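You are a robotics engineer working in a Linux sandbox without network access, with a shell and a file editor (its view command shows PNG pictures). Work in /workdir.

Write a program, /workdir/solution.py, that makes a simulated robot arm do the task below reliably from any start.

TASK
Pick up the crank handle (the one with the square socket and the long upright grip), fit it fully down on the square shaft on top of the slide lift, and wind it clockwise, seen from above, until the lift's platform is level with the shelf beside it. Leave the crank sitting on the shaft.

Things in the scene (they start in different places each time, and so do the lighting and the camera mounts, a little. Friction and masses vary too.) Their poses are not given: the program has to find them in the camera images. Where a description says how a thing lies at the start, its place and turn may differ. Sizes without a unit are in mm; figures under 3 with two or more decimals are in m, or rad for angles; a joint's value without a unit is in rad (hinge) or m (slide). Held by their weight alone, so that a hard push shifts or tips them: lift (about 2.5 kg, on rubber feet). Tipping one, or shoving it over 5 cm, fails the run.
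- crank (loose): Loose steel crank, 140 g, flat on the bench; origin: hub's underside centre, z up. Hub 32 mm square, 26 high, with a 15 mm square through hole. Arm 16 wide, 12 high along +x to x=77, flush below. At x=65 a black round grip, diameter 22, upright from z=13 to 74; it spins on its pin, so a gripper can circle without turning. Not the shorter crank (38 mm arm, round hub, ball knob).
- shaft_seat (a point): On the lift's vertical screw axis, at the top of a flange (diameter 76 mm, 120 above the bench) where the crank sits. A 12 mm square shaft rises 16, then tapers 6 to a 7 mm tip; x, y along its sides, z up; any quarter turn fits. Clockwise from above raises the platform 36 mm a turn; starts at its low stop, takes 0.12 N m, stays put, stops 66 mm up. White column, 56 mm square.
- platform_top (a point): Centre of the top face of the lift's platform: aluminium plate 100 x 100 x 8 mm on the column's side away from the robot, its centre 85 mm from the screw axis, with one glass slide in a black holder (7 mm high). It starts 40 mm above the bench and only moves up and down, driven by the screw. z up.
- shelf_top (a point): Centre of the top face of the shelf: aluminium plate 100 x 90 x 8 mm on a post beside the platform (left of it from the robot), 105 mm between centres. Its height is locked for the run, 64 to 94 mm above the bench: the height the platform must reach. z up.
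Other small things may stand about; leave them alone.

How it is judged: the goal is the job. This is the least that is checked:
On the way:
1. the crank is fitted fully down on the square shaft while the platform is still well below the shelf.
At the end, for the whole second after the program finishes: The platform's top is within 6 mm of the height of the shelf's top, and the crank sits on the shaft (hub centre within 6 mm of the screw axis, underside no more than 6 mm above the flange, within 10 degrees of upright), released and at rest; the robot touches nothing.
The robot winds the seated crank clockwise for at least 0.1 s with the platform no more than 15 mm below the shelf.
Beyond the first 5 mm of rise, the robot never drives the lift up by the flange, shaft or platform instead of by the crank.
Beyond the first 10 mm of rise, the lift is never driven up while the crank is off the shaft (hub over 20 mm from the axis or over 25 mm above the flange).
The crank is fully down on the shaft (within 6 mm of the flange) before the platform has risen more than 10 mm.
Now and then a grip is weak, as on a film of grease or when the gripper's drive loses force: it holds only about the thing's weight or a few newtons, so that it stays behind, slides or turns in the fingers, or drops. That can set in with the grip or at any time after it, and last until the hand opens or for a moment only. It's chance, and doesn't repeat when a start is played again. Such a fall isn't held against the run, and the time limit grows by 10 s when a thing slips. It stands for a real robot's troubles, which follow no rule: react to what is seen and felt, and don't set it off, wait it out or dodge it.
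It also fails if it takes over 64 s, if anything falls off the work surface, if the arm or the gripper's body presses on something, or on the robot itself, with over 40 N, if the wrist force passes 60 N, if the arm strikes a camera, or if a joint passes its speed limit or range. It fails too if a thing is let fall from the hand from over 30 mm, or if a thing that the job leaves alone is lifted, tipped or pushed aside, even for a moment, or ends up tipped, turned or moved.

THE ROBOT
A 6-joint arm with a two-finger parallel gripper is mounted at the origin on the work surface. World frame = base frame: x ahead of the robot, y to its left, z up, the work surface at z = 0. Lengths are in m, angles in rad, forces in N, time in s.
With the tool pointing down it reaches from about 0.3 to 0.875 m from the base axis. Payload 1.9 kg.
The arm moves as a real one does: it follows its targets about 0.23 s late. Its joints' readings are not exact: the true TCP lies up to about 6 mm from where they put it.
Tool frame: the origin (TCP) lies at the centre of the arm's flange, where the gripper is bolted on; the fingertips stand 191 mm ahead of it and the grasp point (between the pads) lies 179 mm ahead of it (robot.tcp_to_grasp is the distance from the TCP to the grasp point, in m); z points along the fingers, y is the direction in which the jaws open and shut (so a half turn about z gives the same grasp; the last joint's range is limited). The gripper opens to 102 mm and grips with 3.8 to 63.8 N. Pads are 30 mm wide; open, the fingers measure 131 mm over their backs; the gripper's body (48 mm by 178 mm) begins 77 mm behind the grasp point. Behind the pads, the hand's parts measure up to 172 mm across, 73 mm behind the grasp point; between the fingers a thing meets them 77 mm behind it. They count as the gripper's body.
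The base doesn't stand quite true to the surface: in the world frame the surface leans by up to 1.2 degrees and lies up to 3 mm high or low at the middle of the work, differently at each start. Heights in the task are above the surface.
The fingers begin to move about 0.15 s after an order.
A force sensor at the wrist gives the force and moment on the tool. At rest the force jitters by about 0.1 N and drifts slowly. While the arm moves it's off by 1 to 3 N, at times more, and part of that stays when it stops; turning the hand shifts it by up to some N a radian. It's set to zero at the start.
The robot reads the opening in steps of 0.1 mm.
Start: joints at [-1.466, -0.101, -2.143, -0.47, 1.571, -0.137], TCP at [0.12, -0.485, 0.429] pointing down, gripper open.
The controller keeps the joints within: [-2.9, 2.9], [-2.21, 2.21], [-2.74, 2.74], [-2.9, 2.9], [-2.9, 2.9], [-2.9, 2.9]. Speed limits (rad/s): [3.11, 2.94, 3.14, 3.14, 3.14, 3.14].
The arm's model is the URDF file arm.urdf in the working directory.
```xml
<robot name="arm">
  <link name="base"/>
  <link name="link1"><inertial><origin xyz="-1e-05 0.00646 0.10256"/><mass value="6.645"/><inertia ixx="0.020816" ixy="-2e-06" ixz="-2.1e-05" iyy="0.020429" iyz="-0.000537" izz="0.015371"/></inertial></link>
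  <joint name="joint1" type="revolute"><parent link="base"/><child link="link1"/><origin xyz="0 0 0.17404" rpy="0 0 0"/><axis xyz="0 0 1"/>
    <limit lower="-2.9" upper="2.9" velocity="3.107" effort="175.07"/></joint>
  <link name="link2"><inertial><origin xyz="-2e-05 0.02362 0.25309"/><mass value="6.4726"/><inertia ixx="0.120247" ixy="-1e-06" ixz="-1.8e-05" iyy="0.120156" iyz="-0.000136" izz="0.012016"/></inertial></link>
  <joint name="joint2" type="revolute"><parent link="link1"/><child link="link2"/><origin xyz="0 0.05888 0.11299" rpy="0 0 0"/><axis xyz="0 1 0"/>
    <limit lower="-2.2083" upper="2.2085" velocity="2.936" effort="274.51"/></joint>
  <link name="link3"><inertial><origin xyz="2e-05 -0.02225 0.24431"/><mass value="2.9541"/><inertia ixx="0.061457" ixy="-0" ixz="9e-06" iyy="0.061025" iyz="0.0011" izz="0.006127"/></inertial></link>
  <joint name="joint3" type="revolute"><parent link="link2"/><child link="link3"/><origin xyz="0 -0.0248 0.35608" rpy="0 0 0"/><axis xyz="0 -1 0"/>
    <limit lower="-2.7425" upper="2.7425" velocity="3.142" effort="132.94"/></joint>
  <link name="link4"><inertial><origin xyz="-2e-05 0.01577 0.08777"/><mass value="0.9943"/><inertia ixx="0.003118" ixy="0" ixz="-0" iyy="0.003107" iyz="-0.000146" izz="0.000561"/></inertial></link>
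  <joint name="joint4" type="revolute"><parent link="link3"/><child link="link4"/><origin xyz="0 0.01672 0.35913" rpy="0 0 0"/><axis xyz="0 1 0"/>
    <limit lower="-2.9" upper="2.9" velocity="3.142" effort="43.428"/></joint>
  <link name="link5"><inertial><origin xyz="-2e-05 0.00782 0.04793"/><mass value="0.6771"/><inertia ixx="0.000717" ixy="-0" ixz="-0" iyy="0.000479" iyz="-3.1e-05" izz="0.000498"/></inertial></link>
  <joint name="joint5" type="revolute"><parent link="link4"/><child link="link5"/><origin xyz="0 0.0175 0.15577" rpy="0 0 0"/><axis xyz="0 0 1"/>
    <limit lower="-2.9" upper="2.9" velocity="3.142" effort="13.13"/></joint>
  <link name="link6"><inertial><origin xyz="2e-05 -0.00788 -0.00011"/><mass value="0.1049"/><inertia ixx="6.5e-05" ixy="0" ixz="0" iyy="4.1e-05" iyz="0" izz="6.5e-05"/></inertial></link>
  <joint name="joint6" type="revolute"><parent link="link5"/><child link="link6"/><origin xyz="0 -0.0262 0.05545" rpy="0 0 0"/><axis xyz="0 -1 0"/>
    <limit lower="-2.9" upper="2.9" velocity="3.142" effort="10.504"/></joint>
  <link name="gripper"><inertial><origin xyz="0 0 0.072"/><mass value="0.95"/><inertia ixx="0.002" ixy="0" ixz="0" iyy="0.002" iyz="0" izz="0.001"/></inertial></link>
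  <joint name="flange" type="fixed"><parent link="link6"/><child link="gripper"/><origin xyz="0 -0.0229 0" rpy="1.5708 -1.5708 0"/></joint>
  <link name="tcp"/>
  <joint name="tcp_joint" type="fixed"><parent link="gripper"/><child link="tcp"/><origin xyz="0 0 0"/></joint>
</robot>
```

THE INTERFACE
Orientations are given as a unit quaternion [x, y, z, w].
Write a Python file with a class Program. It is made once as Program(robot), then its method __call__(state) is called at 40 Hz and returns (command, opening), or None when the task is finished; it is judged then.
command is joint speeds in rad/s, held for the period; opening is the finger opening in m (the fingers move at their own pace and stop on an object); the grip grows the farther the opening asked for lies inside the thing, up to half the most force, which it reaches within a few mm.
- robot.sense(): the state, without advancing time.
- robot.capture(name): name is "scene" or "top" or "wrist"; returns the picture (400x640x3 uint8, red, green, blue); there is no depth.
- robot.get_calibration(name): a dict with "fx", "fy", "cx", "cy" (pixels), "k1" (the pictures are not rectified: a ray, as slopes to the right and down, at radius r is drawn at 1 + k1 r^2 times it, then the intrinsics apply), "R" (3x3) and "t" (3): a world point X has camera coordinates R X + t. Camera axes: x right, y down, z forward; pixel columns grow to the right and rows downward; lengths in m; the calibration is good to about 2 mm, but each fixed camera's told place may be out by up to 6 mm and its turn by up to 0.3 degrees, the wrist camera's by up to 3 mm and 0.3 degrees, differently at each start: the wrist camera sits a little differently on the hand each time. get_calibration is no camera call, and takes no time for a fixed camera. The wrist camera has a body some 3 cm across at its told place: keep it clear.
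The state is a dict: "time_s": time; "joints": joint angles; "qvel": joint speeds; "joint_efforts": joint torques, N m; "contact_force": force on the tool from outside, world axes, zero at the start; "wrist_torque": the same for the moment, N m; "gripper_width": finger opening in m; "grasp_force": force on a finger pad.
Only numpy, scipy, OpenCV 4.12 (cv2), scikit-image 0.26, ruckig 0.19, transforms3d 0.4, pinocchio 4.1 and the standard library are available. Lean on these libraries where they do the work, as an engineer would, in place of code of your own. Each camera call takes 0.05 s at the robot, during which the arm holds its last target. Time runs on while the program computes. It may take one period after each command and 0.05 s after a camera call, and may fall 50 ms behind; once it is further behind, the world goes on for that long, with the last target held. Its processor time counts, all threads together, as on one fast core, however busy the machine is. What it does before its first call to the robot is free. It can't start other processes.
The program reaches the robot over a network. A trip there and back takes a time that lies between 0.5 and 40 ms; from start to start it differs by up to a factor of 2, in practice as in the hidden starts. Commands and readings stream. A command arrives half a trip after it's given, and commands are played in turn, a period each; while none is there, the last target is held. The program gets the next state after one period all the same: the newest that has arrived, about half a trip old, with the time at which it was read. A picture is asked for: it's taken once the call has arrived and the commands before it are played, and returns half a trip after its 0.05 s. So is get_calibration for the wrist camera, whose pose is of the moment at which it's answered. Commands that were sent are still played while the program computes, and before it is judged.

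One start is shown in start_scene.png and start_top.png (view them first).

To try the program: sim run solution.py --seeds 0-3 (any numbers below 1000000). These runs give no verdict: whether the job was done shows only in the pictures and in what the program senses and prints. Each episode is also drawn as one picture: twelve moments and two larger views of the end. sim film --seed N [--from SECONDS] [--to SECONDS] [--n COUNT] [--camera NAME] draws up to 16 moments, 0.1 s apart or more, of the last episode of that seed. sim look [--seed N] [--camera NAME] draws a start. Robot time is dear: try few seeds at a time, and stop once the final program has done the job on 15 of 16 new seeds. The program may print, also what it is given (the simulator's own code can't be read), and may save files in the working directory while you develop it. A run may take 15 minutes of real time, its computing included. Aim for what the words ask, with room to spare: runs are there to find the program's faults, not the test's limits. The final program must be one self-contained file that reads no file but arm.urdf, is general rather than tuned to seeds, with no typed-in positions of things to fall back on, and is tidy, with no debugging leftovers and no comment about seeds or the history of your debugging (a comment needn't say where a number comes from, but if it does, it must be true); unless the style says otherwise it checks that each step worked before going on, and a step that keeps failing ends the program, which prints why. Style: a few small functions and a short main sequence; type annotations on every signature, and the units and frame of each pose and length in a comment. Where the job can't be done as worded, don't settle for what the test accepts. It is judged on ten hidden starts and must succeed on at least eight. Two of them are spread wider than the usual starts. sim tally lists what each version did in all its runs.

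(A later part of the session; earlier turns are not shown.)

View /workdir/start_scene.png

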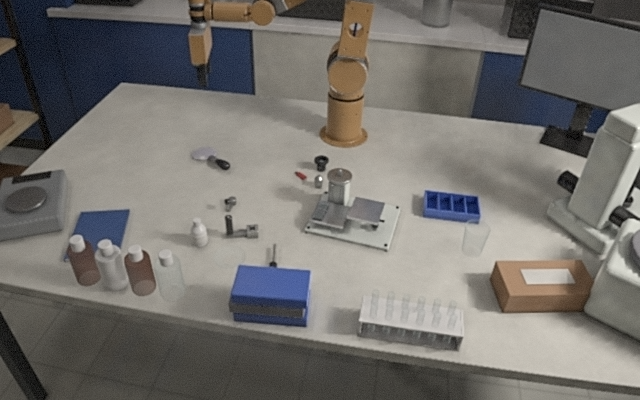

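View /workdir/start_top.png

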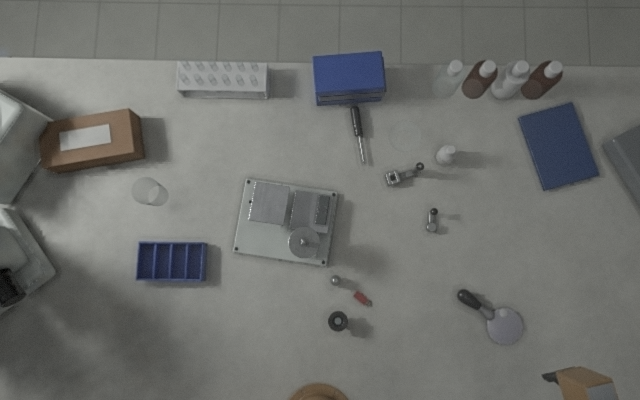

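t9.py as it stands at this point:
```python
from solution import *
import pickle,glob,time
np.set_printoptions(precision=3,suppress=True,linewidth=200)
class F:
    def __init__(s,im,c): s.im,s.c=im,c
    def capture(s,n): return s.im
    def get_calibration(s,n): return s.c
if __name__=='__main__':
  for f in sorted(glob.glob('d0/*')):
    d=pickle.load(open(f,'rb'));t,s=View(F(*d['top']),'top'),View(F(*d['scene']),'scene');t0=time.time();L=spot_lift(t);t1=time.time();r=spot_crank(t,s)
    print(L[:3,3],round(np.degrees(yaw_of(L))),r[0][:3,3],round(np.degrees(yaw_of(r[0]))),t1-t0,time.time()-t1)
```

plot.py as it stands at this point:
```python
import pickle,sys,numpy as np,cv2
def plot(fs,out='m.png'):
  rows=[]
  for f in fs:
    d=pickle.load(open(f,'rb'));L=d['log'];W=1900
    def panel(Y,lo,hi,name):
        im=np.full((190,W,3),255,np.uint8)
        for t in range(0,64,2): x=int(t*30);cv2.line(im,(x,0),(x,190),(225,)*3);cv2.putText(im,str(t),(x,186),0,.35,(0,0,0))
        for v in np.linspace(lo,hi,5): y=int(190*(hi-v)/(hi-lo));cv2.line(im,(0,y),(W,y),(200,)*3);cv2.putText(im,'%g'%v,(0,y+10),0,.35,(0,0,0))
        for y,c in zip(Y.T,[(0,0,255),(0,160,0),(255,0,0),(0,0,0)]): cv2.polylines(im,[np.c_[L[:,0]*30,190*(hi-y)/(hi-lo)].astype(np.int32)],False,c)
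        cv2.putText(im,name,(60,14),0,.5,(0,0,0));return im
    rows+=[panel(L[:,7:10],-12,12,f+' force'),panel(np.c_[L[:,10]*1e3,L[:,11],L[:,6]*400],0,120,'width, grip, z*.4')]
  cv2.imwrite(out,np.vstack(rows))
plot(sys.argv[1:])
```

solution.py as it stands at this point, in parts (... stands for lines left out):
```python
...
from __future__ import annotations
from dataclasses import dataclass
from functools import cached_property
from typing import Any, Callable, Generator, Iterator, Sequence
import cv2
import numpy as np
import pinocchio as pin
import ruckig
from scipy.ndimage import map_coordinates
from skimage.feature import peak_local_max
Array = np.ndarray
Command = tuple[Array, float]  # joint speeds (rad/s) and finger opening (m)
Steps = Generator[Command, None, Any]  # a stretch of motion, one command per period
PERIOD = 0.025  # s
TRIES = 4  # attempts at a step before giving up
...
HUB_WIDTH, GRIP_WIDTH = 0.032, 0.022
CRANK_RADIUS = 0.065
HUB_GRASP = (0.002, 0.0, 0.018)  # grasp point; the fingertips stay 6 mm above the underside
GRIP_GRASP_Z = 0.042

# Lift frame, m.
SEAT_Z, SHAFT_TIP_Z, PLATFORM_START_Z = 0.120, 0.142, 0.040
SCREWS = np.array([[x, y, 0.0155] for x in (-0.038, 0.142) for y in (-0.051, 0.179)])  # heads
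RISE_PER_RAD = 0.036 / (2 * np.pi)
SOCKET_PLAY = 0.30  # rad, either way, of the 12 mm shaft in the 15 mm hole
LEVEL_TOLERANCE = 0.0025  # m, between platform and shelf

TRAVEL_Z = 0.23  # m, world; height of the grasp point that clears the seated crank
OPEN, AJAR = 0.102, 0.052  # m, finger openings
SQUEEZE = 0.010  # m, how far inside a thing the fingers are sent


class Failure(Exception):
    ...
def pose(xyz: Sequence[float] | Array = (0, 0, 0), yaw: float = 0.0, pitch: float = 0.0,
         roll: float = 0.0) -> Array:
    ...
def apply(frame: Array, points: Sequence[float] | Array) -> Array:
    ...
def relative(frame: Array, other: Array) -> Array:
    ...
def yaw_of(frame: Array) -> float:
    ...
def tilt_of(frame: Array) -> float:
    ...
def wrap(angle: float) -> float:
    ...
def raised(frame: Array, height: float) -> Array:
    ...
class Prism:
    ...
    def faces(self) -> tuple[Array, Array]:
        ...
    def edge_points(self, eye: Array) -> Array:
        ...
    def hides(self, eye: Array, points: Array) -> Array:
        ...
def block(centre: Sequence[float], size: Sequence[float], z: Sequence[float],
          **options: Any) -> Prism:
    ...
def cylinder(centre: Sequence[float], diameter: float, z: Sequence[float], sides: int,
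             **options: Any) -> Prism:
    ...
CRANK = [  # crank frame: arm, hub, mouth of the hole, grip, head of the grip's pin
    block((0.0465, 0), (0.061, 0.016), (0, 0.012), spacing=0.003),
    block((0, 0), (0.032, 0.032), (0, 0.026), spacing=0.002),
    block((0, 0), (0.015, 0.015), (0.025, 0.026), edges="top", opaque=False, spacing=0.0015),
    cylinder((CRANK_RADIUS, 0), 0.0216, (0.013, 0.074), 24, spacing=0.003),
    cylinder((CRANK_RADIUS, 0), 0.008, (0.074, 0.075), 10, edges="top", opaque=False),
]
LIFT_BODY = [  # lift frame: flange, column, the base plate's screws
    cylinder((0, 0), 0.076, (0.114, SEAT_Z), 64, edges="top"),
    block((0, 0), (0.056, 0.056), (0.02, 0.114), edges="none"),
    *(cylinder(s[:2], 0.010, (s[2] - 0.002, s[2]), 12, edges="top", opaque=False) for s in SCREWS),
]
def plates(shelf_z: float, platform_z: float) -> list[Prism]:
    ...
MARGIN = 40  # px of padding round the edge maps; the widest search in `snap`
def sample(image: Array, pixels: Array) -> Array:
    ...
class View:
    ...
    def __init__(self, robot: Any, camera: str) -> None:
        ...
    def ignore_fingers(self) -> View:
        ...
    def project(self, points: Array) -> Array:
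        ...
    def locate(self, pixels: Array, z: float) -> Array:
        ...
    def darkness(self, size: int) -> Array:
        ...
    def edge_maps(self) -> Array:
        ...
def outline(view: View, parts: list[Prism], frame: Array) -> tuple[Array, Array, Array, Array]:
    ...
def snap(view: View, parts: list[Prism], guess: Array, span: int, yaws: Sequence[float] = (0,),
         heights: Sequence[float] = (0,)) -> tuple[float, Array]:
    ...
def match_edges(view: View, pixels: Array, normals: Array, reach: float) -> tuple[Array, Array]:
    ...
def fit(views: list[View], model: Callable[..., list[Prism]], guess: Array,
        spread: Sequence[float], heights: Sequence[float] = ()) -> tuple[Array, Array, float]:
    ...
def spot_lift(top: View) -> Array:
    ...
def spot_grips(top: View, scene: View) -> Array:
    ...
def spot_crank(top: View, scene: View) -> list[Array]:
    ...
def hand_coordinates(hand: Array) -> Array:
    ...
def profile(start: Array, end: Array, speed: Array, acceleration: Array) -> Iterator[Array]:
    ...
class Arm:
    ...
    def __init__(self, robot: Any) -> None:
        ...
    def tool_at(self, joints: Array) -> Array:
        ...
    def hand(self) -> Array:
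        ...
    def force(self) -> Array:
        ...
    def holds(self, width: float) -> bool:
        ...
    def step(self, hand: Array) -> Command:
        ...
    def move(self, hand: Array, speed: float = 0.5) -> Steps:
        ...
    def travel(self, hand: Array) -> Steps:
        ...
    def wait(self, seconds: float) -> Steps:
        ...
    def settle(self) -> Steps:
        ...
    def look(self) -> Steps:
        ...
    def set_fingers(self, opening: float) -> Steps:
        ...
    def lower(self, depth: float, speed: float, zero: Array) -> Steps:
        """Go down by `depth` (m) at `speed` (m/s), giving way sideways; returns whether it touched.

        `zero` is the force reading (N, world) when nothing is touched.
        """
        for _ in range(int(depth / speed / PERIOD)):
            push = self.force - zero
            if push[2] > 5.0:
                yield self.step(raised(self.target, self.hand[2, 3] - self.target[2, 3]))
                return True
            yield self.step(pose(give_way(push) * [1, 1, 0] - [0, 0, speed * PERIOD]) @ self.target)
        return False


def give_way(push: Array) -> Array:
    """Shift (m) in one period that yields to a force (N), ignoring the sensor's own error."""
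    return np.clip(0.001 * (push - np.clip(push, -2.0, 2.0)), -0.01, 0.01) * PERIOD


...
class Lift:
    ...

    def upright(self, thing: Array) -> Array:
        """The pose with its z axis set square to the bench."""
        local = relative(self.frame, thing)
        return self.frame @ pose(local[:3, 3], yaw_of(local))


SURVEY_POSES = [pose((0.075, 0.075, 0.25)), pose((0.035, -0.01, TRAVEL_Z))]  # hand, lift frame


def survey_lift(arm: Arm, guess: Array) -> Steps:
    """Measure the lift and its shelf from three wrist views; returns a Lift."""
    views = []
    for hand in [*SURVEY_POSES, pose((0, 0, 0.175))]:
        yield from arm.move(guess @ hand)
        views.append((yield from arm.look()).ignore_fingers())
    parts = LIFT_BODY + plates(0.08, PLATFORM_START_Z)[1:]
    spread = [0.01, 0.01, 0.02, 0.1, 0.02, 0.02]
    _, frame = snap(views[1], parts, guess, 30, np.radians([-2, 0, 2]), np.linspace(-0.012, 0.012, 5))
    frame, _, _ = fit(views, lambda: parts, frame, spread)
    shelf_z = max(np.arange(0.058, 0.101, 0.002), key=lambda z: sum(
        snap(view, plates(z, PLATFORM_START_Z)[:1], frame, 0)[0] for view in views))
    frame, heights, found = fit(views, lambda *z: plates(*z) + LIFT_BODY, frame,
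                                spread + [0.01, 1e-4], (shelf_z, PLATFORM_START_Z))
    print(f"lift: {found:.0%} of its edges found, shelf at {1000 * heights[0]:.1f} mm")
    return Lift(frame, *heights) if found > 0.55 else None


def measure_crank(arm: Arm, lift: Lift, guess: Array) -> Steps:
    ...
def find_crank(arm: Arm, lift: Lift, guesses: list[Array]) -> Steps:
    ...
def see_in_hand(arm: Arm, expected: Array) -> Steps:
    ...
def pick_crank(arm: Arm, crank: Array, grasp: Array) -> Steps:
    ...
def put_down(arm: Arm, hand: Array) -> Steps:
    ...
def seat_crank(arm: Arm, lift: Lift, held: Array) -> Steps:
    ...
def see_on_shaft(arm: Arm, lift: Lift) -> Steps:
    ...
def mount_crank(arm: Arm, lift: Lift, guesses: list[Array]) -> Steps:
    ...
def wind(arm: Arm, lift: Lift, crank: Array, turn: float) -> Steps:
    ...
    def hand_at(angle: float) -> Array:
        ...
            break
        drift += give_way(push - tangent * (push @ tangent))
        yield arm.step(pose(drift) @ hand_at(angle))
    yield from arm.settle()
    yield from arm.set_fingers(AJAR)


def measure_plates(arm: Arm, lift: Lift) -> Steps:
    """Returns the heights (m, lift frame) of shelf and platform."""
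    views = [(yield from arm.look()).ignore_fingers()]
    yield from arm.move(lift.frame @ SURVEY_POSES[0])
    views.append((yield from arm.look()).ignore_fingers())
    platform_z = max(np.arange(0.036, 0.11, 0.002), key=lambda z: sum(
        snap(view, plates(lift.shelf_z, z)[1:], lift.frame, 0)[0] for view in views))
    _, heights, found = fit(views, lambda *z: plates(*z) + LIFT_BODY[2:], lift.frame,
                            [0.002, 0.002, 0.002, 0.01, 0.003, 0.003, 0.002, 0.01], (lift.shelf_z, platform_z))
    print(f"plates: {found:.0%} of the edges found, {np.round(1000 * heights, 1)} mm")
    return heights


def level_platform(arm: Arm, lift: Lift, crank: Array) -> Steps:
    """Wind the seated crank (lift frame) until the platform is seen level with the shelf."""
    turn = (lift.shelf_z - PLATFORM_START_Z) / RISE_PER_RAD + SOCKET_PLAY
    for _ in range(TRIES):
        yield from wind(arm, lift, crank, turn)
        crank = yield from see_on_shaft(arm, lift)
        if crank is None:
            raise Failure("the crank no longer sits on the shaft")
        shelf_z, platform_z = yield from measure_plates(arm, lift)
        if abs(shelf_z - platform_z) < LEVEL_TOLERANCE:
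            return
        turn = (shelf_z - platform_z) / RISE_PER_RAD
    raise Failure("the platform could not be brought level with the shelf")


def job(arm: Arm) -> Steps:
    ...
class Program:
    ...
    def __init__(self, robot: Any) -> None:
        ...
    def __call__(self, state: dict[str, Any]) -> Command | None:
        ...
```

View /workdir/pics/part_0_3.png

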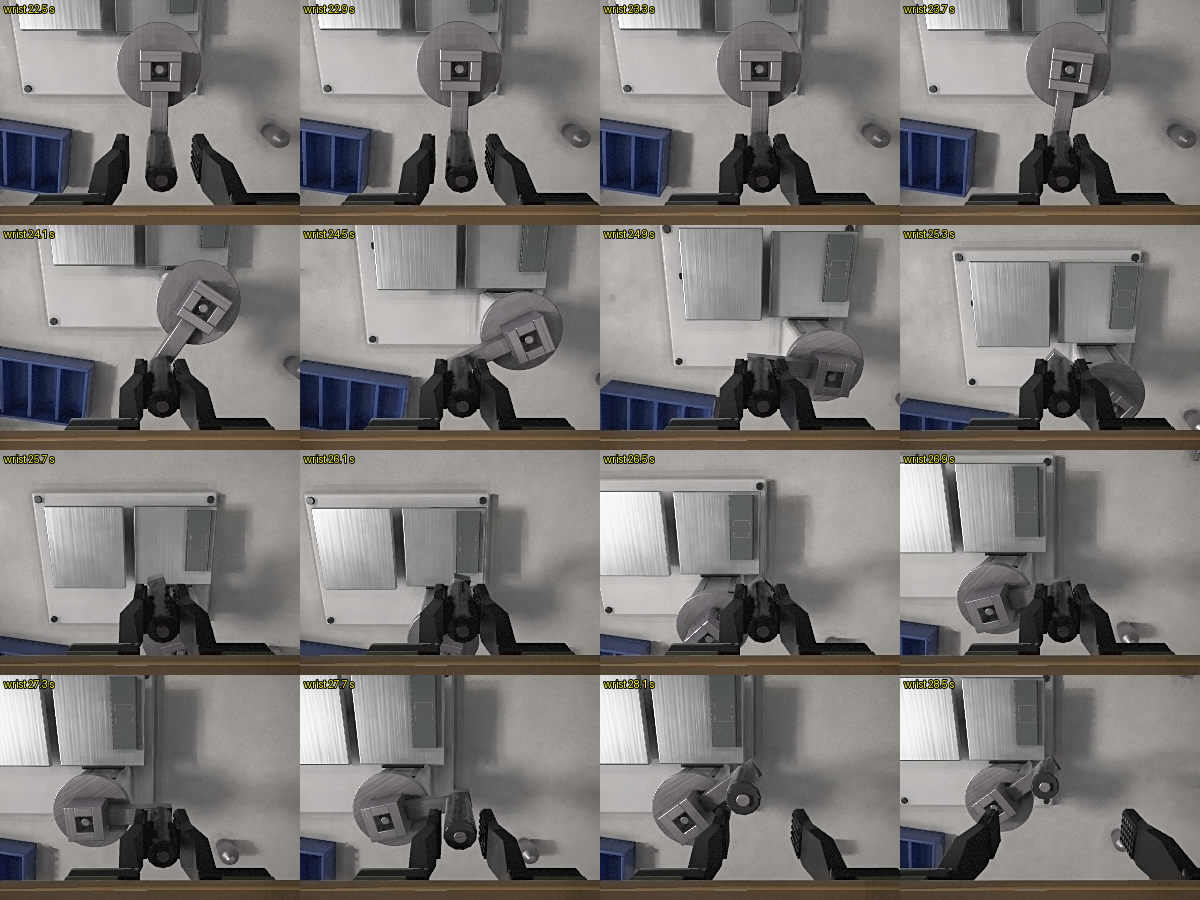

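```bash
cd /workdir; cat > t11.py <<'E'
import pickle,numpy as np,sys
from solution import *
from t9 import F
def liftfit(d):
    P=d['pics'];g=spot_lift(View(F(*P[0][2:4]),'top'));V=[View(F(*p[2:4]),'wrist').ignore_fingers() for p in P[2:5]]
    parts = LIFT_BODY + plates(0.08, PLATFORM_START_Z)[1:]
    _, fr = snap(V[1], parts, g, 30, np.radians([-2, 0, 2]), np.linspace(-0.012, 0.012, 5))
    return fit(V,lambda:parts,fr,[.01,.01,.02,.1,.02,.02])[0]
def rect(v,fr,z=.12,n=300,h=.045):
    u=np.linspace(h,-h,n);X,Y=np.meshgrid(u,u,indexing='ij');return sample(v.grey,v.project(apply(fr,np.stack([X,Y,0*X+z],-1))))
if __name__=='__main__':
  rows=[]
  for f in sys.argv[1:]:
    d=pickle.load(open(f,'rb'));fr=liftfit(d);P=d['pics']
    ts=[t for t,a in d['txt'] if 'on shaft' in a[0]][1:]
    ims=[rect(View(F(*p[2:4]),'wrist'),fr) for p in [P[4]]+[[p for p in P if p[0]==t][0] for t in ts]]
    ims+=[ims[0]*0]*(5-len(ims));rows.append(np.hstack(ims))
  cv2.imwrite('m.png',np.clip((np.vstack(rows)-40)*2,0,255))
E
python3 t11.py rec/*
```

View /workdir/m.png

```text
[ WARN:0@1.359] global loadsave.cpp:1063 imwrite_ Unsupported depth image for selected encoder is fallbacked to CV_8U.
```

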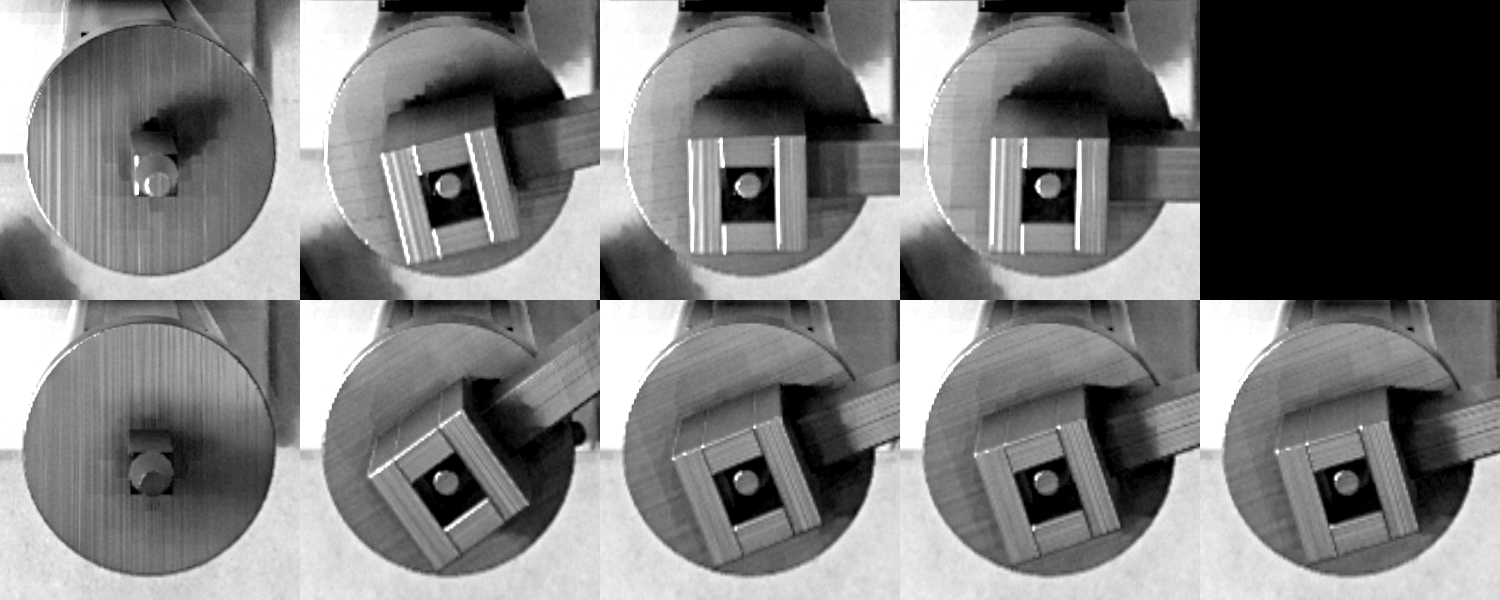

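```bash
cd /workdir; cat > t12.py <<'E'
from t11 import *
np.set_printoptions(precision=1,suppress=True,linewidth=200)
def draw(view,parts,T,z=3):
    im=cv2.resize(cv2.convertScaleAbs(view.rgb[...,::-1],alpha=1.3),None,fx=z,fy=z,interpolation=cv2.INTER_CUBIC)
    for p in outline(view,parts,T)[2]: cv2.circle(im,tuple(np.round((p+.5)*z-.5).astype(int)),1,(0,0,255),-1)
    return im
if __name__=='__main__':
  ims=[]
  for f,h in zip(sys.argv[1:],(.0855,.065)):
    d=pickle.load(open(f,'rb'));fr=liftfit(d);P=d['pics'];M=lambda *z:plates(*z)+LIFT_BODY
    V=[View(F(*p[2:4]),'wrist').ignore_fingers() for p in P[-4:-2]]
    U,z,q=fit(V,M,fr,[.002]*3+[.01,.003,.003,.01,.01],(h,h));print(z*1e3,q);ims.append(np.hstack([draw(V[0],M(*z),U)[100:800,350:1350],draw(V[1],M(*z),U)[300:1000,550:1550]]))
    for p,z0 in((P[1],.04),(P[-2],h)):
        v=View(F(*p[2:4]),'scene');U=snap(v,M(h,z0),fr,8)[1];U,z,q=fit([v],M,U,[.01]*3+[.01,.003,.003,.01,.01],(h,z0));print(' scene',z*1e3,q)
  cv2.imwrite('m.png',np.vstack(ims))
E
python3 t12.py rec/*
```

View /workdir/m.png

```text
[86.2 84.3] 0.8112912080091712
 scene [86.7 39.2] 0.7126225489703749
 scene [83.9 81.7] 0.749033531131066
[65.1 63.2] 0.8879144117362188
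 scene [65.1 38.9] 0.882303444099344
 scene [64.7 63.7] 0.8606218235261663
```

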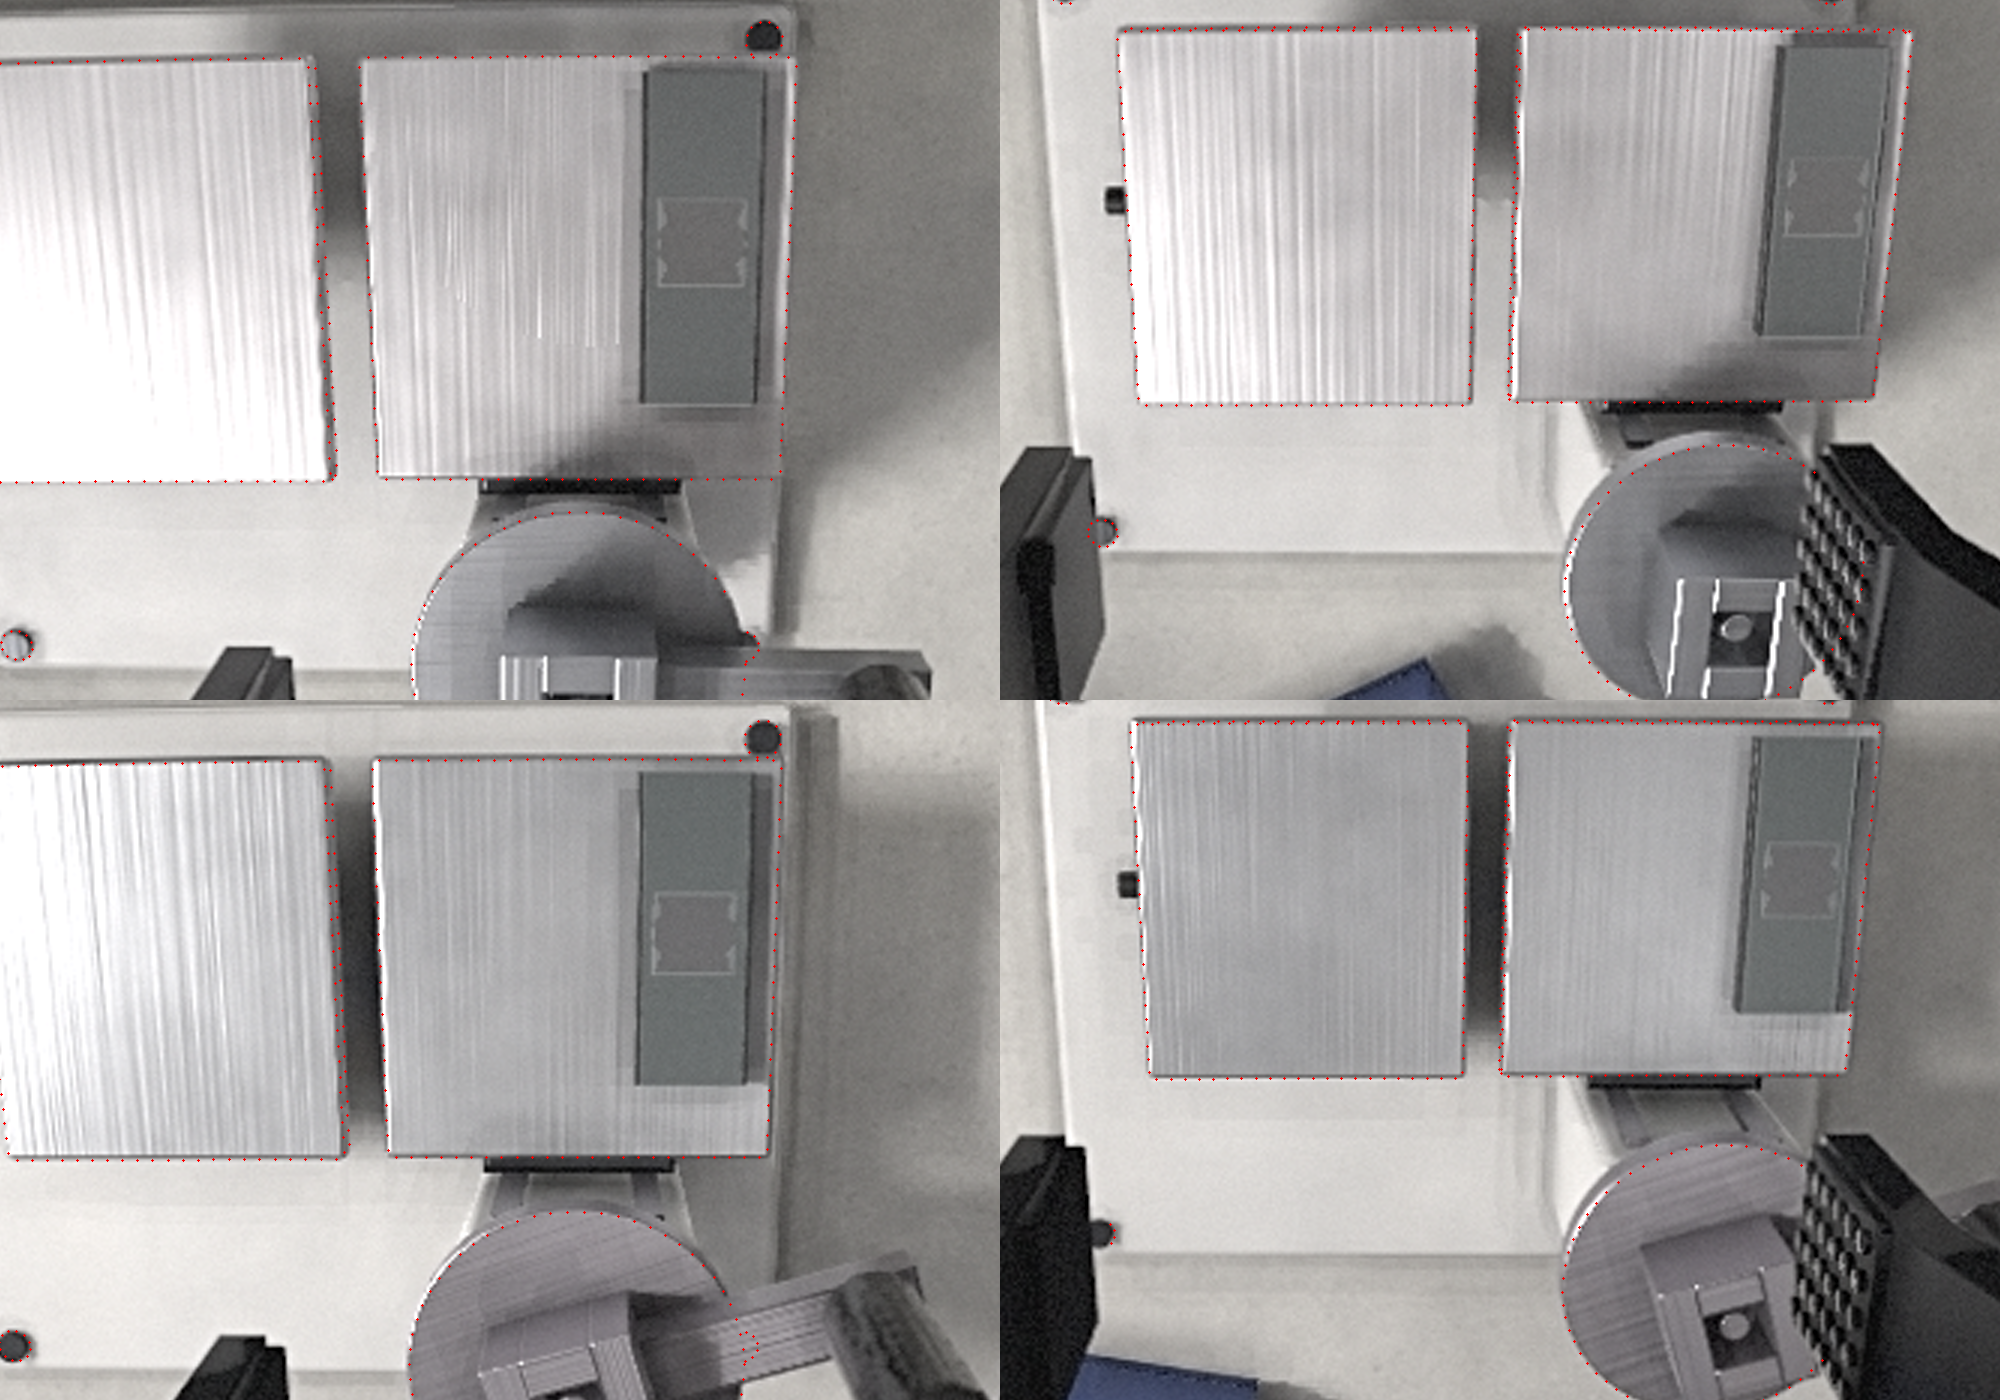

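```bash
cd /workdir; python3 - <<'E'
s=open('solution.py').read()
s=s.replace("pose((0.075, 0.075, 0.25)), pose((0.035, -0.01, TRAVEL_Z))","pose((0.06, 0.17, TRAVEL_Z)), pose((0.035, -0.01, TRAVEL_Z))")
s=s.replace("SOCKET_PLAY = 0.30","SOCKET_PLAY = 0.35").replace("LEVEL_TOLERANCE = 0.0025","LEVEL_TOLERANCE = 0.003")
s=s.replace("np.clip(0.001 * (push - np.clip(push, -2.0, 2.0)), -0.01, 0.01)","np.clip(0.0006 * (push - np.clip(push, -1.2, 1.2)), -0.01, 0.01)")
s=s.replace("push[2] > 5.0","push[2] > 4.0")
a=s.index("def wind(");b=s.index("def measure_plates")
s=s[:a]+'''def wind(arm: Arm, lift: Lift, crank: Array, rise: float) -> Steps:
    """Circle the grip of the seated crank (lift frame) to raise the platform by `rise` (m)."""
    start = yaw_of(crank)
    end = start - rise / RISE_PER_RAD
    overshoot = end - np.copysign(SOCKET_PLAY, rise)  # takes up the play; coming back unloads it
    axis = lift.frame @ pose((0, 0, SEAT_Z + GRIP_GRASP_Z))
    radius = CRANK_RADIUS
    arm.opening = AJAR
    yield from arm.travel(axis @ pose((radius * np.cos(start), radius * np.sin(start), 0)))
    yield from arm.settle()
    zero = arm.force
    yield from arm.set_fingers(GRIP_WIDTH - SQUEEZE)
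    limits = np.array([1.3]), np.array([2.5])  # rad/s, rad/s^2
    for (angle,) in [*profile([start], [overshoot], *limits), *profile([overshoot], [end], *limits)]:
        push = (arm.force - zero) @ axis[:3, :3]
        if not arm.holds(GRIP_WIDTH) or np.linalg.norm(push) > 15:
            print("winding interrupted: the grip slipped or the crank resists")
            break
        outward = np.array([np.cos(angle), np.sin(angle), 0])
        sideways, upward = give_way(np.array([push @ outward, push[2]]))
        radius += sideways / 2
        axis = axis @ pose(sideways * outward + [0, 0, upward])
        yield arm.step(axis @ pose(radius * outward))
    yield from arm.settle()
    yield from arm.set_fingers(AJAR)


'''+s[b:]
s=s.replace("    turn = (lift.shelf_z - PLATFORM_START_Z) / RISE_PER_RAD + SOCKET_PLAY\n","    rise = lift.shelf_z - PLATFORM_START_Z\n").replace("wind(arm, lift, crank, turn)","wind(arm, lift, crank, rise)").replace("turn = (shelf_z - platform_z) / RISE_PER_RAD","rise = shelf_z - platform_z")
s=s.replace("plates(*z) + LIFT_BODY[2:]","plates(*z) + LIFT_BODY")
open('solution.py','w').write(s)
E
mkdir -p old; mv rec/* old; cat solution.py wrap.txt > dev.py; sim run dev.py --seeds 4-11 | grep -v drawn; python3 plot.py $(ls rec/* | head -4)
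```

View /workdir/m.png

```text
seed 4: ran (36.4 s, 1.59 s of it while the program computed)
  peaks (forces smoothed over 0.04 s; joint_speed as a share of its limit): {'wrist_N': 20.45, 'joint_speed': 0.51}
  printed:
    5.6 lift: 82% of its edges found, shelf at 79.8 mm
    9.4 crank: 83% of its edges found
    12.4 in hand: 85% of its edges found, at [ -1.9  -0.4 -19.4] mm, leaning 0.3 deg
    15.4 in hand: 83% of its edges found, at [ -2.2  -0.4 -20. ] mm, leaning 0.5 deg
    18.9 hub stopped at [ 1.1  0.5 -0.7] mm from the seat
    20.9 on shaft: 85% of its edges found, [ 0.6  0.2 -1.6] mm from the seat, yaw -0
    32.6 on shaft: 77% of its edges found, [-1.   0.5 -1.6] mm from the seat, yaw -39
    34.6 plates: 81% of the edges found, [80.  77.6] mm
    34.6 done: the platform is level with the shelf
    34.6 rec/9937791562.pkl
seed 5: ran (34.6 s, 1.28 s of it while the program computed)
  peaks (forces smoothed over 0.04 s; joint_speed as a share of its limit): {'wrist_N': 25.68, 'joint_speed': 0.61}
  printed:
    5.6 lift: 81% of its edges found, shelf at 63.2 mm
    9.4 crank: 83% of its edges found
    12.5 in hand: 75% of its edges found, at [ -2.1  -1.1 -17.9] mm, leaning 0.2 deg
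    15.5 in hand: 74% of its edges found, at [ -2.7  -1.1 -19.4] mm, leaning 0.2 deg
    19.0 hub stopped at [ 0.5 -0.6 -1.8] mm from the seat
    21.0 on shaft: 74% of its edges found, [ 0.4 -1.  -2.4] mm from the seat, yaw 0
    30.9 on shaft: 72% of its edges found, [-1.3 -0.6 -2.7] mm from the seat, yaw 129
    32.9 plates: 83% of the edges found, [63.9 61.9] mm
    32.9 done: the platform is level with the shelf
    32.9 rec/9930089329.pkl
seed 6: ran (38.72 s, 1.34 s of it while the program computed)
  peaks (forces smoothed over 0.04 s; joint_speed as a share of its limit): {'wrist_N': 11.87, 'joint_speed': 0.53}
  printed:
    5.7 lift: 86% of its edges found, shelf at 91.8 mm
    9.6 crank: 84% of its edges found
    12.6 in hand: 78% of its edges found, at [  2.3  -1.4 -17.9] mm, leaning 1.5 deg
    15.6 in hand: 86% of its edges found, at [  2.7  -1.6 -16.4] mm, leaning 0.8 deg
    19.2 hub stopped at [-0.7  0.   0.2] mm from the seat
    21.4 on shaft: 78% of its edges found, [-0.4  0.2 -1.9] mm from the seat, yaw 179
    35.0 on shaft: 81% of its edges found, [-1.6 -0.9 -2.5] mm from the seat, yaw 20
    37.1 plates: 79% of the edges found, [91.6 91.2] mm
    37.1 done: the platform is level with the shelf
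    37.1 rec/9941167271.pkl
seed 7: ran (36.61 s, 1.27 s of it while the program computed)
  peaks (forces smoothed over 0.04 s; joint_speed as a share of its limit): {'wrist_N': 13.6, 'joint_speed': 0.64}
  printed:
    5.7 lift: 80% of its edges found, shelf at 71.1 mm
    10.2 crank: 77% of its edges found
    13.2 in hand: 78% of its edges found, at [ -2.2   0.3 -18.9] mm, leaning 0.9 deg
    16.6 in hand: 85% of its edges found, at [ -1.8   0.4 -17.4] mm, leaning 0.7 deg
    20.3 hub stopped at [ 0.3 -0.5 -0.9] mm from the seat
    22.4 on shaft: 86% of its edges found, [-0.1 -1.1 -1.6] mm from the seat, yaw -0
    33.0 on shaft: 74% of its edges found, [-0.8  0.6 -1.3] mm from the seat, yaw 49
    34.9 plates: 81% of the edges found, [70.9 70. ] mm
    34.9 done: the platform is level with the shelf
    34.9 rec/9935528920.pkl
seed 8: ran (37.17 s, 0.78 s of it while the program computed)
  peaks (forces smoothed over 0.04 s; joint_speed as a share of its limit): {'wrist_N': 17.61, 'joint_speed': 0.55}
  printed:
    5.7 lift: 82% of its edges found, shelf at 87.0 mm
    9.3 crank: 71% of its edges found
    12.3 in hand: 86% of its edges found, at [  4.    0.6 -17.3] mm, leaning 2.6 deg
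    15.1 in hand: 83% of its edges found, at [  4.1   0.5 -17.9] mm, leaning 3.3 deg
    18.5 hub stopped at [-1.2  0.  -1.1] mm from the seat
    20.6 on shaft: 79% of its edges found, [ 1.1 -0.4 -0.9] mm from the seat, yaw 180
    33.5 on shaft: 76% of its edges found, [-1.4  0.  -2.8] mm from the seat, yaw 70
    35.5 plates: 81% of the edges found, [87.2 85.4] mm
    35.5 done: the platform is level with the shelf
    35.5 rec/9995643777.pkl
seed 9: ran (37.99 s, 1.28 s of it while the program computed)
  peaks (forces smoothed over 0.04 s; joint_speed as a share of its limit): {'wrist_N': 17.98, 'joint_speed': 0.63}
  printed:
    5.7 lift: 78% of its edges found, shelf at 83.3 mm
    10.1 crank: 73% of its edges found
    13.2 in hand: 75% of its edges found, at [ -2.2  -1.6 -18.7] mm, leaning 0.3 deg
    16.5 in hand: 71% of its edges found, at [ -2.5  -1.6 -19.3] mm, leaning 0.1 deg
    19.9 hub stopped at [ 0.4  0.1 -1.4] mm from the seat
    22.1 on shaft: 80% of its edges found, [ 0.4 -0.2 -2.2] mm from the seat, yaw -0
    34.4 on shaft: 67% of its edges found, [-0.8  0.5 -2.5] mm from the seat, yaw -73
    36.4 plates: 82% of the edges found, [83.2 81.5] mm
    36.4 done: the platform is level with the shelf
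    36.4 rec/9991819875.pkl
seed 10: ran (36.44 s, 1.33 s of it while the program computed)
  peaks (forces smoothed over 0.04 s; joint_speed as a share of its limit): {'wrist_N': 17.48, 'joint_speed': 0.51}
  printed:
    5.6 lift: 79% of its edges found, shelf at 76.3 mm
    9.9 crank: 87% of its edges found
    13.1 in hand: 82% of its edges found, at [ -1.4   1.4 -18.8] mm, leaning 0.5 deg
    16.2 in hand: 85% of its edges found, at [ -1.6   1.5 -19.4] mm, leaning 0.5 deg
    19.5 hub stopped at [ 1.2 -0.   0.1] mm from the seat
    21.6 on shaft: 80% of its edges found, [ 0.7 -0.2 -1.6] mm from the seat, yaw 0
    32.8 on shaft: 86% of its edges found, [-1.  -0.2 -0.8] mm from the seat, yaw -3
    34.8 plates: 78% of the edges found, [76.4 73.6] mm
    34.8 done: the platform is level with the shelf
    34.8 rec/9994858476.pkl
seed 11: ran (34.86 s, 0.98 s of it while the program computed)
  peaks (forces smoothed over 0.04 s; joint_speed as a share of its limit): {'wrist_N': 7.46, 'joint_speed': 0.51}
  printed:
    5.5 lift: 82% of its edges found, shelf at 67.5 mm
    9.2 crank: 68% of its edges found
    12.3 in hand: 85% of its edges found, at [  1.9  -1.4 -17.7] mm, leaning 0.4 deg
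    15.2 in hand: 79% of its edges found, at [  1.8  -1.8 -18.3] mm, leaning 1.2 deg
    18.6 hub stopped at [ 0.2 -0.2  0.7] mm from the seat
    20.8 on shaft: 84% of its edges found, [-0.5 -0.2 -0.3] mm from the seat, yaw 178
    31.3 on shaft: 77% of its edges found, [1.2 0.1 0.7] mm from the seat, yaw -99
    33.2 plates: 85% of the edges found, [67.6 66.8] mm
    33.2 done: the platform is level with the shelf
    33.2 rec/9992892897.pkl
8 run
```

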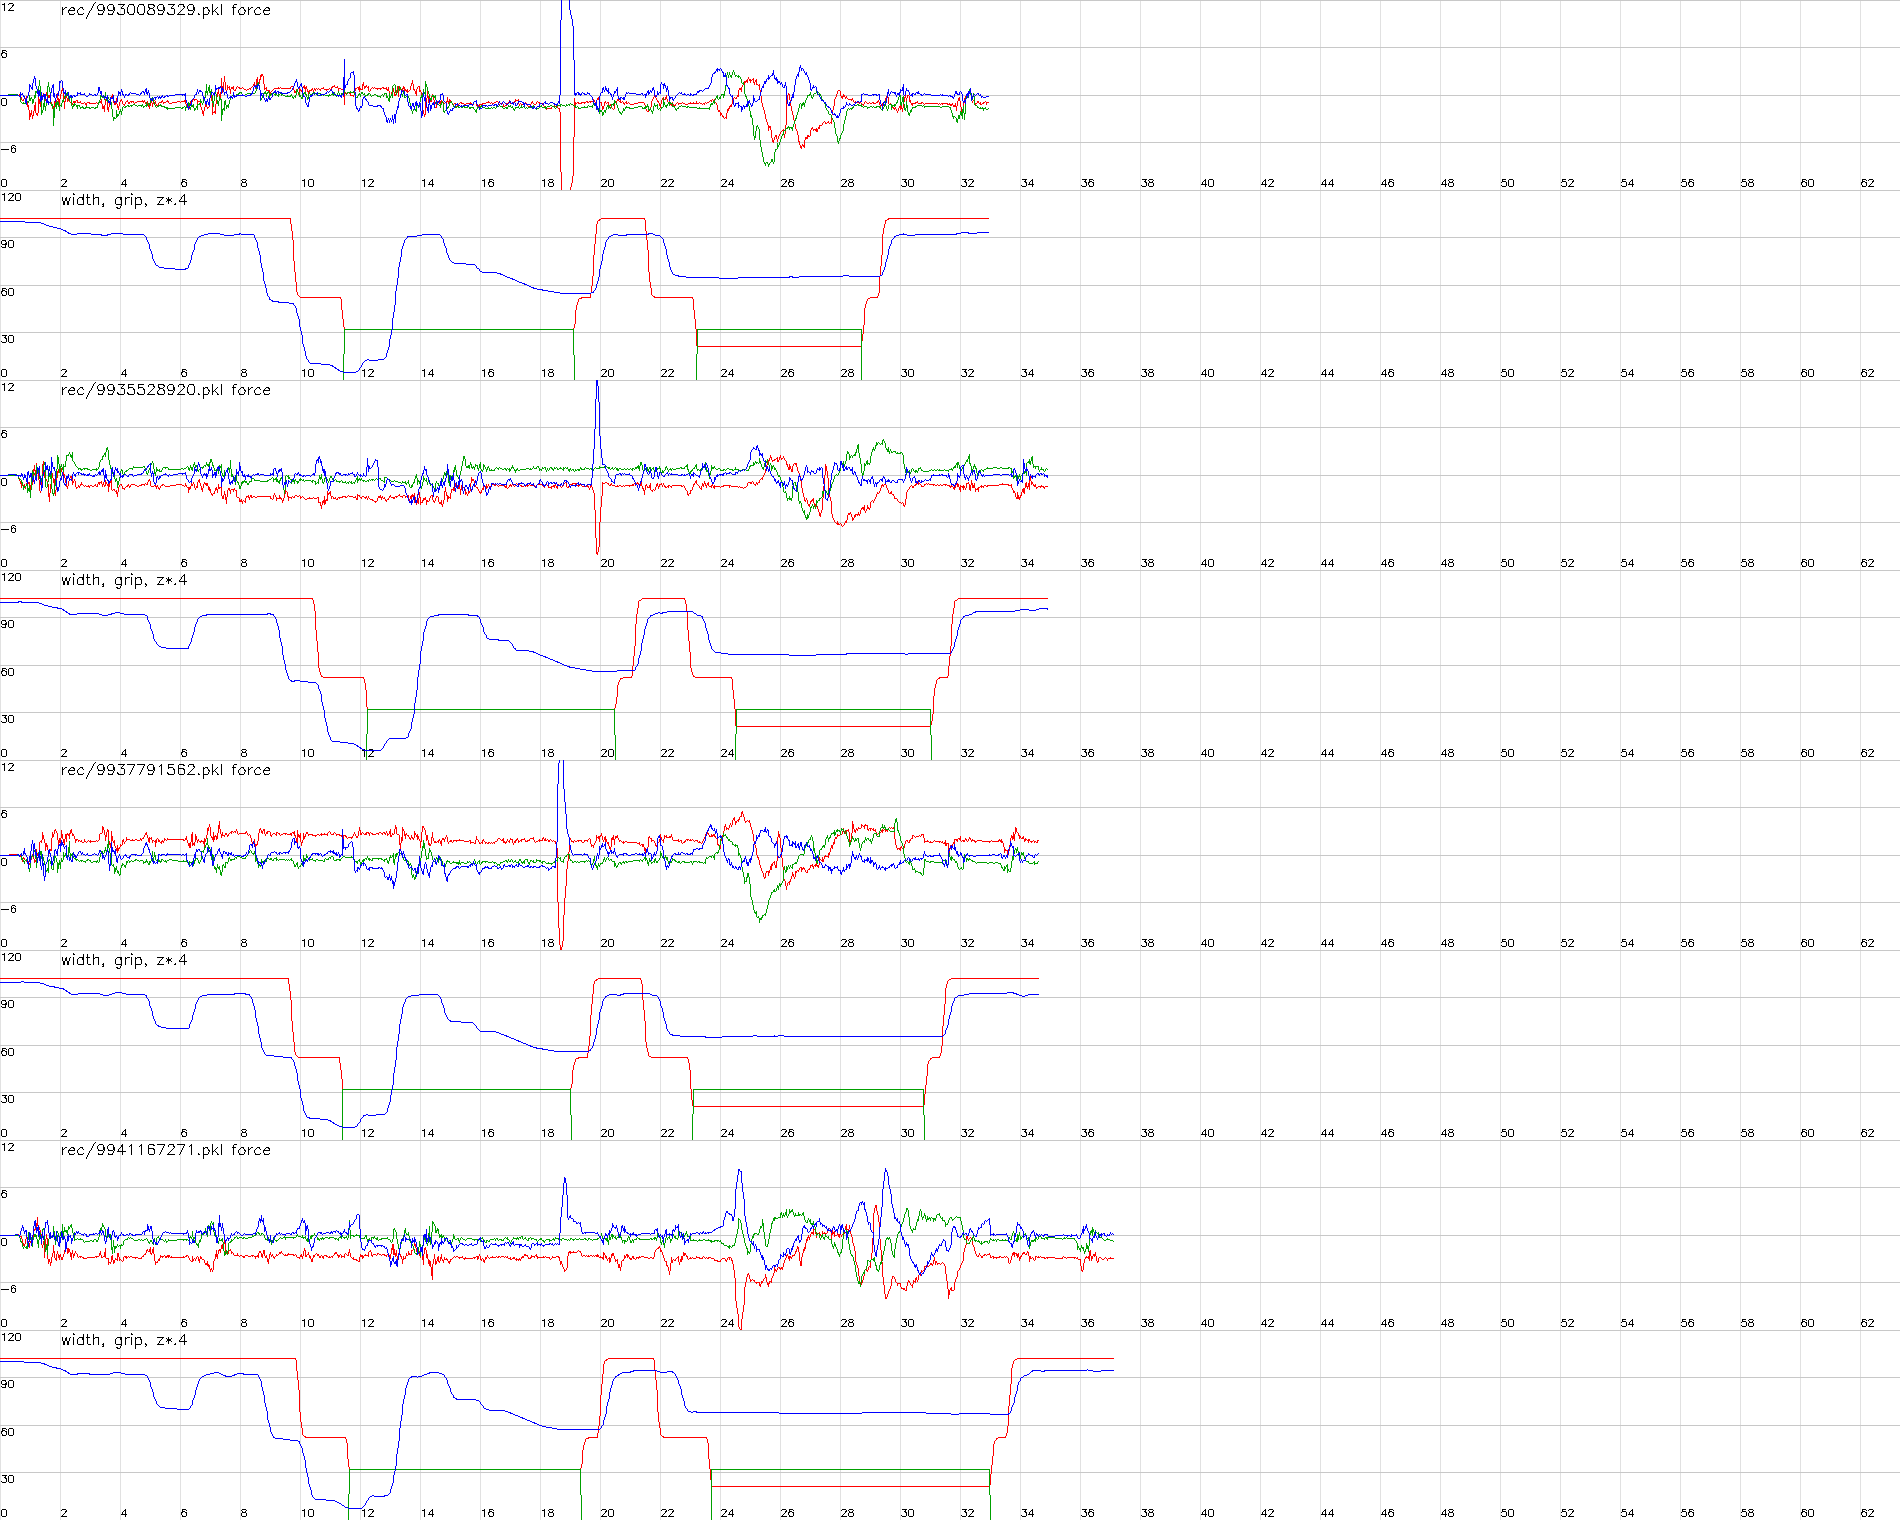

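```bash
cd /workdir; cat > chk.py <<'E'
from t12 import *
import re
def grain(v,fr,crank):
    n=300;R=rect(v,fr);u=np.linspace(.045,-.045,n);X,Y=np.meshgrid(u,u,indexing='ij');P=np.stack([X,Y,0*X+.12],-1).reshape(-1,3)
    eye=apply(np.linalg.inv(fr@crank),v.eye);Q=apply(np.linalg.inv(crank),P)
    hid=np.any([p.hides(eye,Q) for p in CRANK],0).reshape(n,n)|(np.hypot(X,Y)>.036)
    m=cv2.dilate(hid.astype(np.uint8),np.ones((21,21)))==0
    H=np.clip(R-cv2.GaussianBlur(R,(0,0),4),-5,5)[m];x,y=X[m],Y[m];A=np.arange(0,180,1.);s=[]
    for a in np.radians(A):
        b=((-np.sin(a)*x+np.cos(a)*y+.05)/.0005).astype(int);c=np.bincount(b);s.append((np.bincount(b,H)**2/(c+30)).sum())
    return A[np.argmax(s)],max(s)/np.median(s)
ims=[]
for f in sys.argv[1:]:
    d=pickle.load(open(f,'rb'));fr=liftfit(d);P=d['pics'];T=[a[0] for t,a in d['txt']]
    if not any('done' in t for t in T): print(f,'not done');continue
    h,p=map(float,re.search(r'\[(.*)\]',[t for t in T if 'plates' in t][-1]).group(1).split())
    yaw=float([t for t in T if 'on shaft' in t][-1].split()[-1])
    g,c=grain(View(F(*P[-4][2:4]),'wrist'),fr,pose((0,0,.12),np.radians(yaw)))
    true=40-g/10;true+=18*round((p-true)/18)
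    M=lambda *z:plates(*z)+LIFT_BODY;sc=[]
    for pp,z0 in((P[1],.04),(P[-2],h/1e3)):
        v=View(F(*pp[2:4]),'scene');U=snap(v,M(h/1e3,z0),fr,8)[1];sc.append(fit([v],M,U,[.01]*3+[.01,.003,.003,.01,.01],(h/1e3,z0))[1]*1e3)
    print(f,'wrist shelf,plat',h,p,'grain plat %.1f (%.1f)'%(true,c),'scene start',sc[0],'end',sc[1])
E
python3 chk.py rec/*;python3 -c "
import pickle,numpy as np
np.set_printoptions(precision=1,suppress=True,linewidth=200)
L=pickle.load(open('rec/9930089329.pkl','rb'))['log'];k=(L[:,0]>18.4)&(L[:,0]<19.2);print(np.c_[L[k,0]*10,L[k,1:7]*1e3,L[k,7:10]])"
```

```text
rec/9930089329.pkl wrist shelf,plat 63.9 61.9 grain plat 62.1 (48.7) scene start [65.7 39.5] end [65.5 61.1]
rec/9935528920.pkl wrist shelf,plat 70.9 70.0 grain plat 64.8 (2.0) scene start [72.2 39.5] end [72.1 69.2]
rec/9937791562.pkl wrist shelf,plat 80.0 77.6 grain plat 78.9 (2.4) scene start [81.5 39.3] end [80.2 76.2]
rec/9941167271.pkl wrist shelf,plat 91.6 91.2 grain plat 91.0 (13.4) scene start [92.7 40.6] end [92.1 90. ]
rec/9991819875.pkl wrist shelf,plat 83.2 81.5 grain plat 82.0 (5.9) scene start [85.5 40.8] end [84.9 82. ]
rec/9992892897.pkl wrist shelf,plat 67.6 66.8 grain plat 66.8 (5.0) scene start [67.7 39.7] end [67.2 66.3]
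rec/9994858476.pkl wrist shelf,plat 76.4 73.6 grain plat 75.2 (13.7) scene start [77.8 40.3] end [77.2 74.9]
rec/9995643777.pkl wrist shelf,plat 87.2 85.4 grain plat 86.0 (3.5) scene start [89.9 40.2] end [88.5 83.8]
[[184.2 514.3  30.1 137.1 514.4  30.1 139.3  -1.5  -1.4  -0.9]
 [184.4 514.3  30.1 136.9 514.4  30.1 139.1  -1.5  -1.5  -1.1]
 [184.7 514.3  30.1 136.7 514.4  30.1 138.8  -1.3  -1.4  -1.1]
 [184.9 514.3  30.1 136.5 514.4  30.1 138.6  -1.4  -1.6  -1.1]
 [185.2 514.3  30.1 136.3 514.4  30.1 138.4  -1.4  -1.7  -1.2]
 [185.4 514.3  30.1 136.1 514.4  30.1 138.2  -1.4  -1.5  -1.3]
 [185.7 514.3  30.1 135.9 514.4  30.1 138.   -1.4  -1.4  -1.1]
 [185.9 514.3  30.1 135.7 514.4  30.1 137.8  -1.4  -1.4  -1.2]
 [186.2 514.3  30.1 135.5 514.4  30.1 137.6  -1.7  -1.3  -0.9]
 [186.4 514.3  30.1 135.3 514.4  30.1 137.4  -1.7  -1.4  -1.1]
 [186.7 514.3  30.1 135.1 514.4  30.1 137.2  -2.5  -1.4   0.9]
 [186.9 514.3  30.1 137.2 514.5  30.1 137.2  -7.3  -1.2   6.9]
 [187.2 514.3  30.1 137.2 514.6  30.  137.1 -12.6  -1.3  12.6]
 [187.4 514.3  30.1 137.2 514.6  30.  137.1 -16.4  -1.3  17. ]
 [187.7 514.3  30.1 137.2 514.7  30.  137.  -18.8  -1.3  20. ]
 [187.9 514.3  30.1 137.2 514.7  30.  137.  -18.7  -1.4  19.9]
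 [188.2 514.3  30.1 137.2 514.7  30.  137.  -18.7  -1.4  19.9]
 [188.4 514.3  30.1 137.2 514.7  30.  137.  -18.5  -1.4  19.7]
 [188.7 514.3  30.1 137.2 514.7  30.  137.1 -18.   -1.4  18.1]
 [188.9 514.3  30.1 137.2 514.6  30.  137.1 -17.4  -1.2  15.9]
 [189.2 514.3  30.1 137.2 514.6  30.  137.1 -16.2  -1.3  14. ]
 [189.4 514.3  30.1 137.2 514.6  30.  137.1 -15.   -1.2  12.8]
 [189.7 514.3  30.1 137.2 514.6  30.  137.1 -13.9  -1.2  11.9]
 [189.9 514.3  30.1 137.2 514.6  30.  137.1 -12.9  -1.3  11. ]
 [190.2 514.3  30.1 137.2 514.6  30.  137.1 -12.1  -1.1  10.4]
 [190.4 514.3  30.1 137.2 514.6  30.  137.1 -11.4  -1.2   9.8]
 [190.7 514.3  30.1 137.2 514.6  30.  137.1 -10.9  -1.2   9.4]
 [190.9 514.3  30.1 137.2 514.6  30.  137.1 -10.5  -1.2   8.9]
 [191.2 514.3  30.1 137.2 514.5  30.  137.1 -10.1  -1.3   8.6]
 [191.4 514.3  30.1 137.2 514.6  30.1 137.2  -0.5  -1.4   0.1]
 [191.7 514.3  30.1 137.2 514.6  30.1 137.1  -1.3  -1.3  -0.1]
 [191.9 514.3  30.1 137.2 514.6  30.1 137.1  -1.2  -1.6   0.2]]
```

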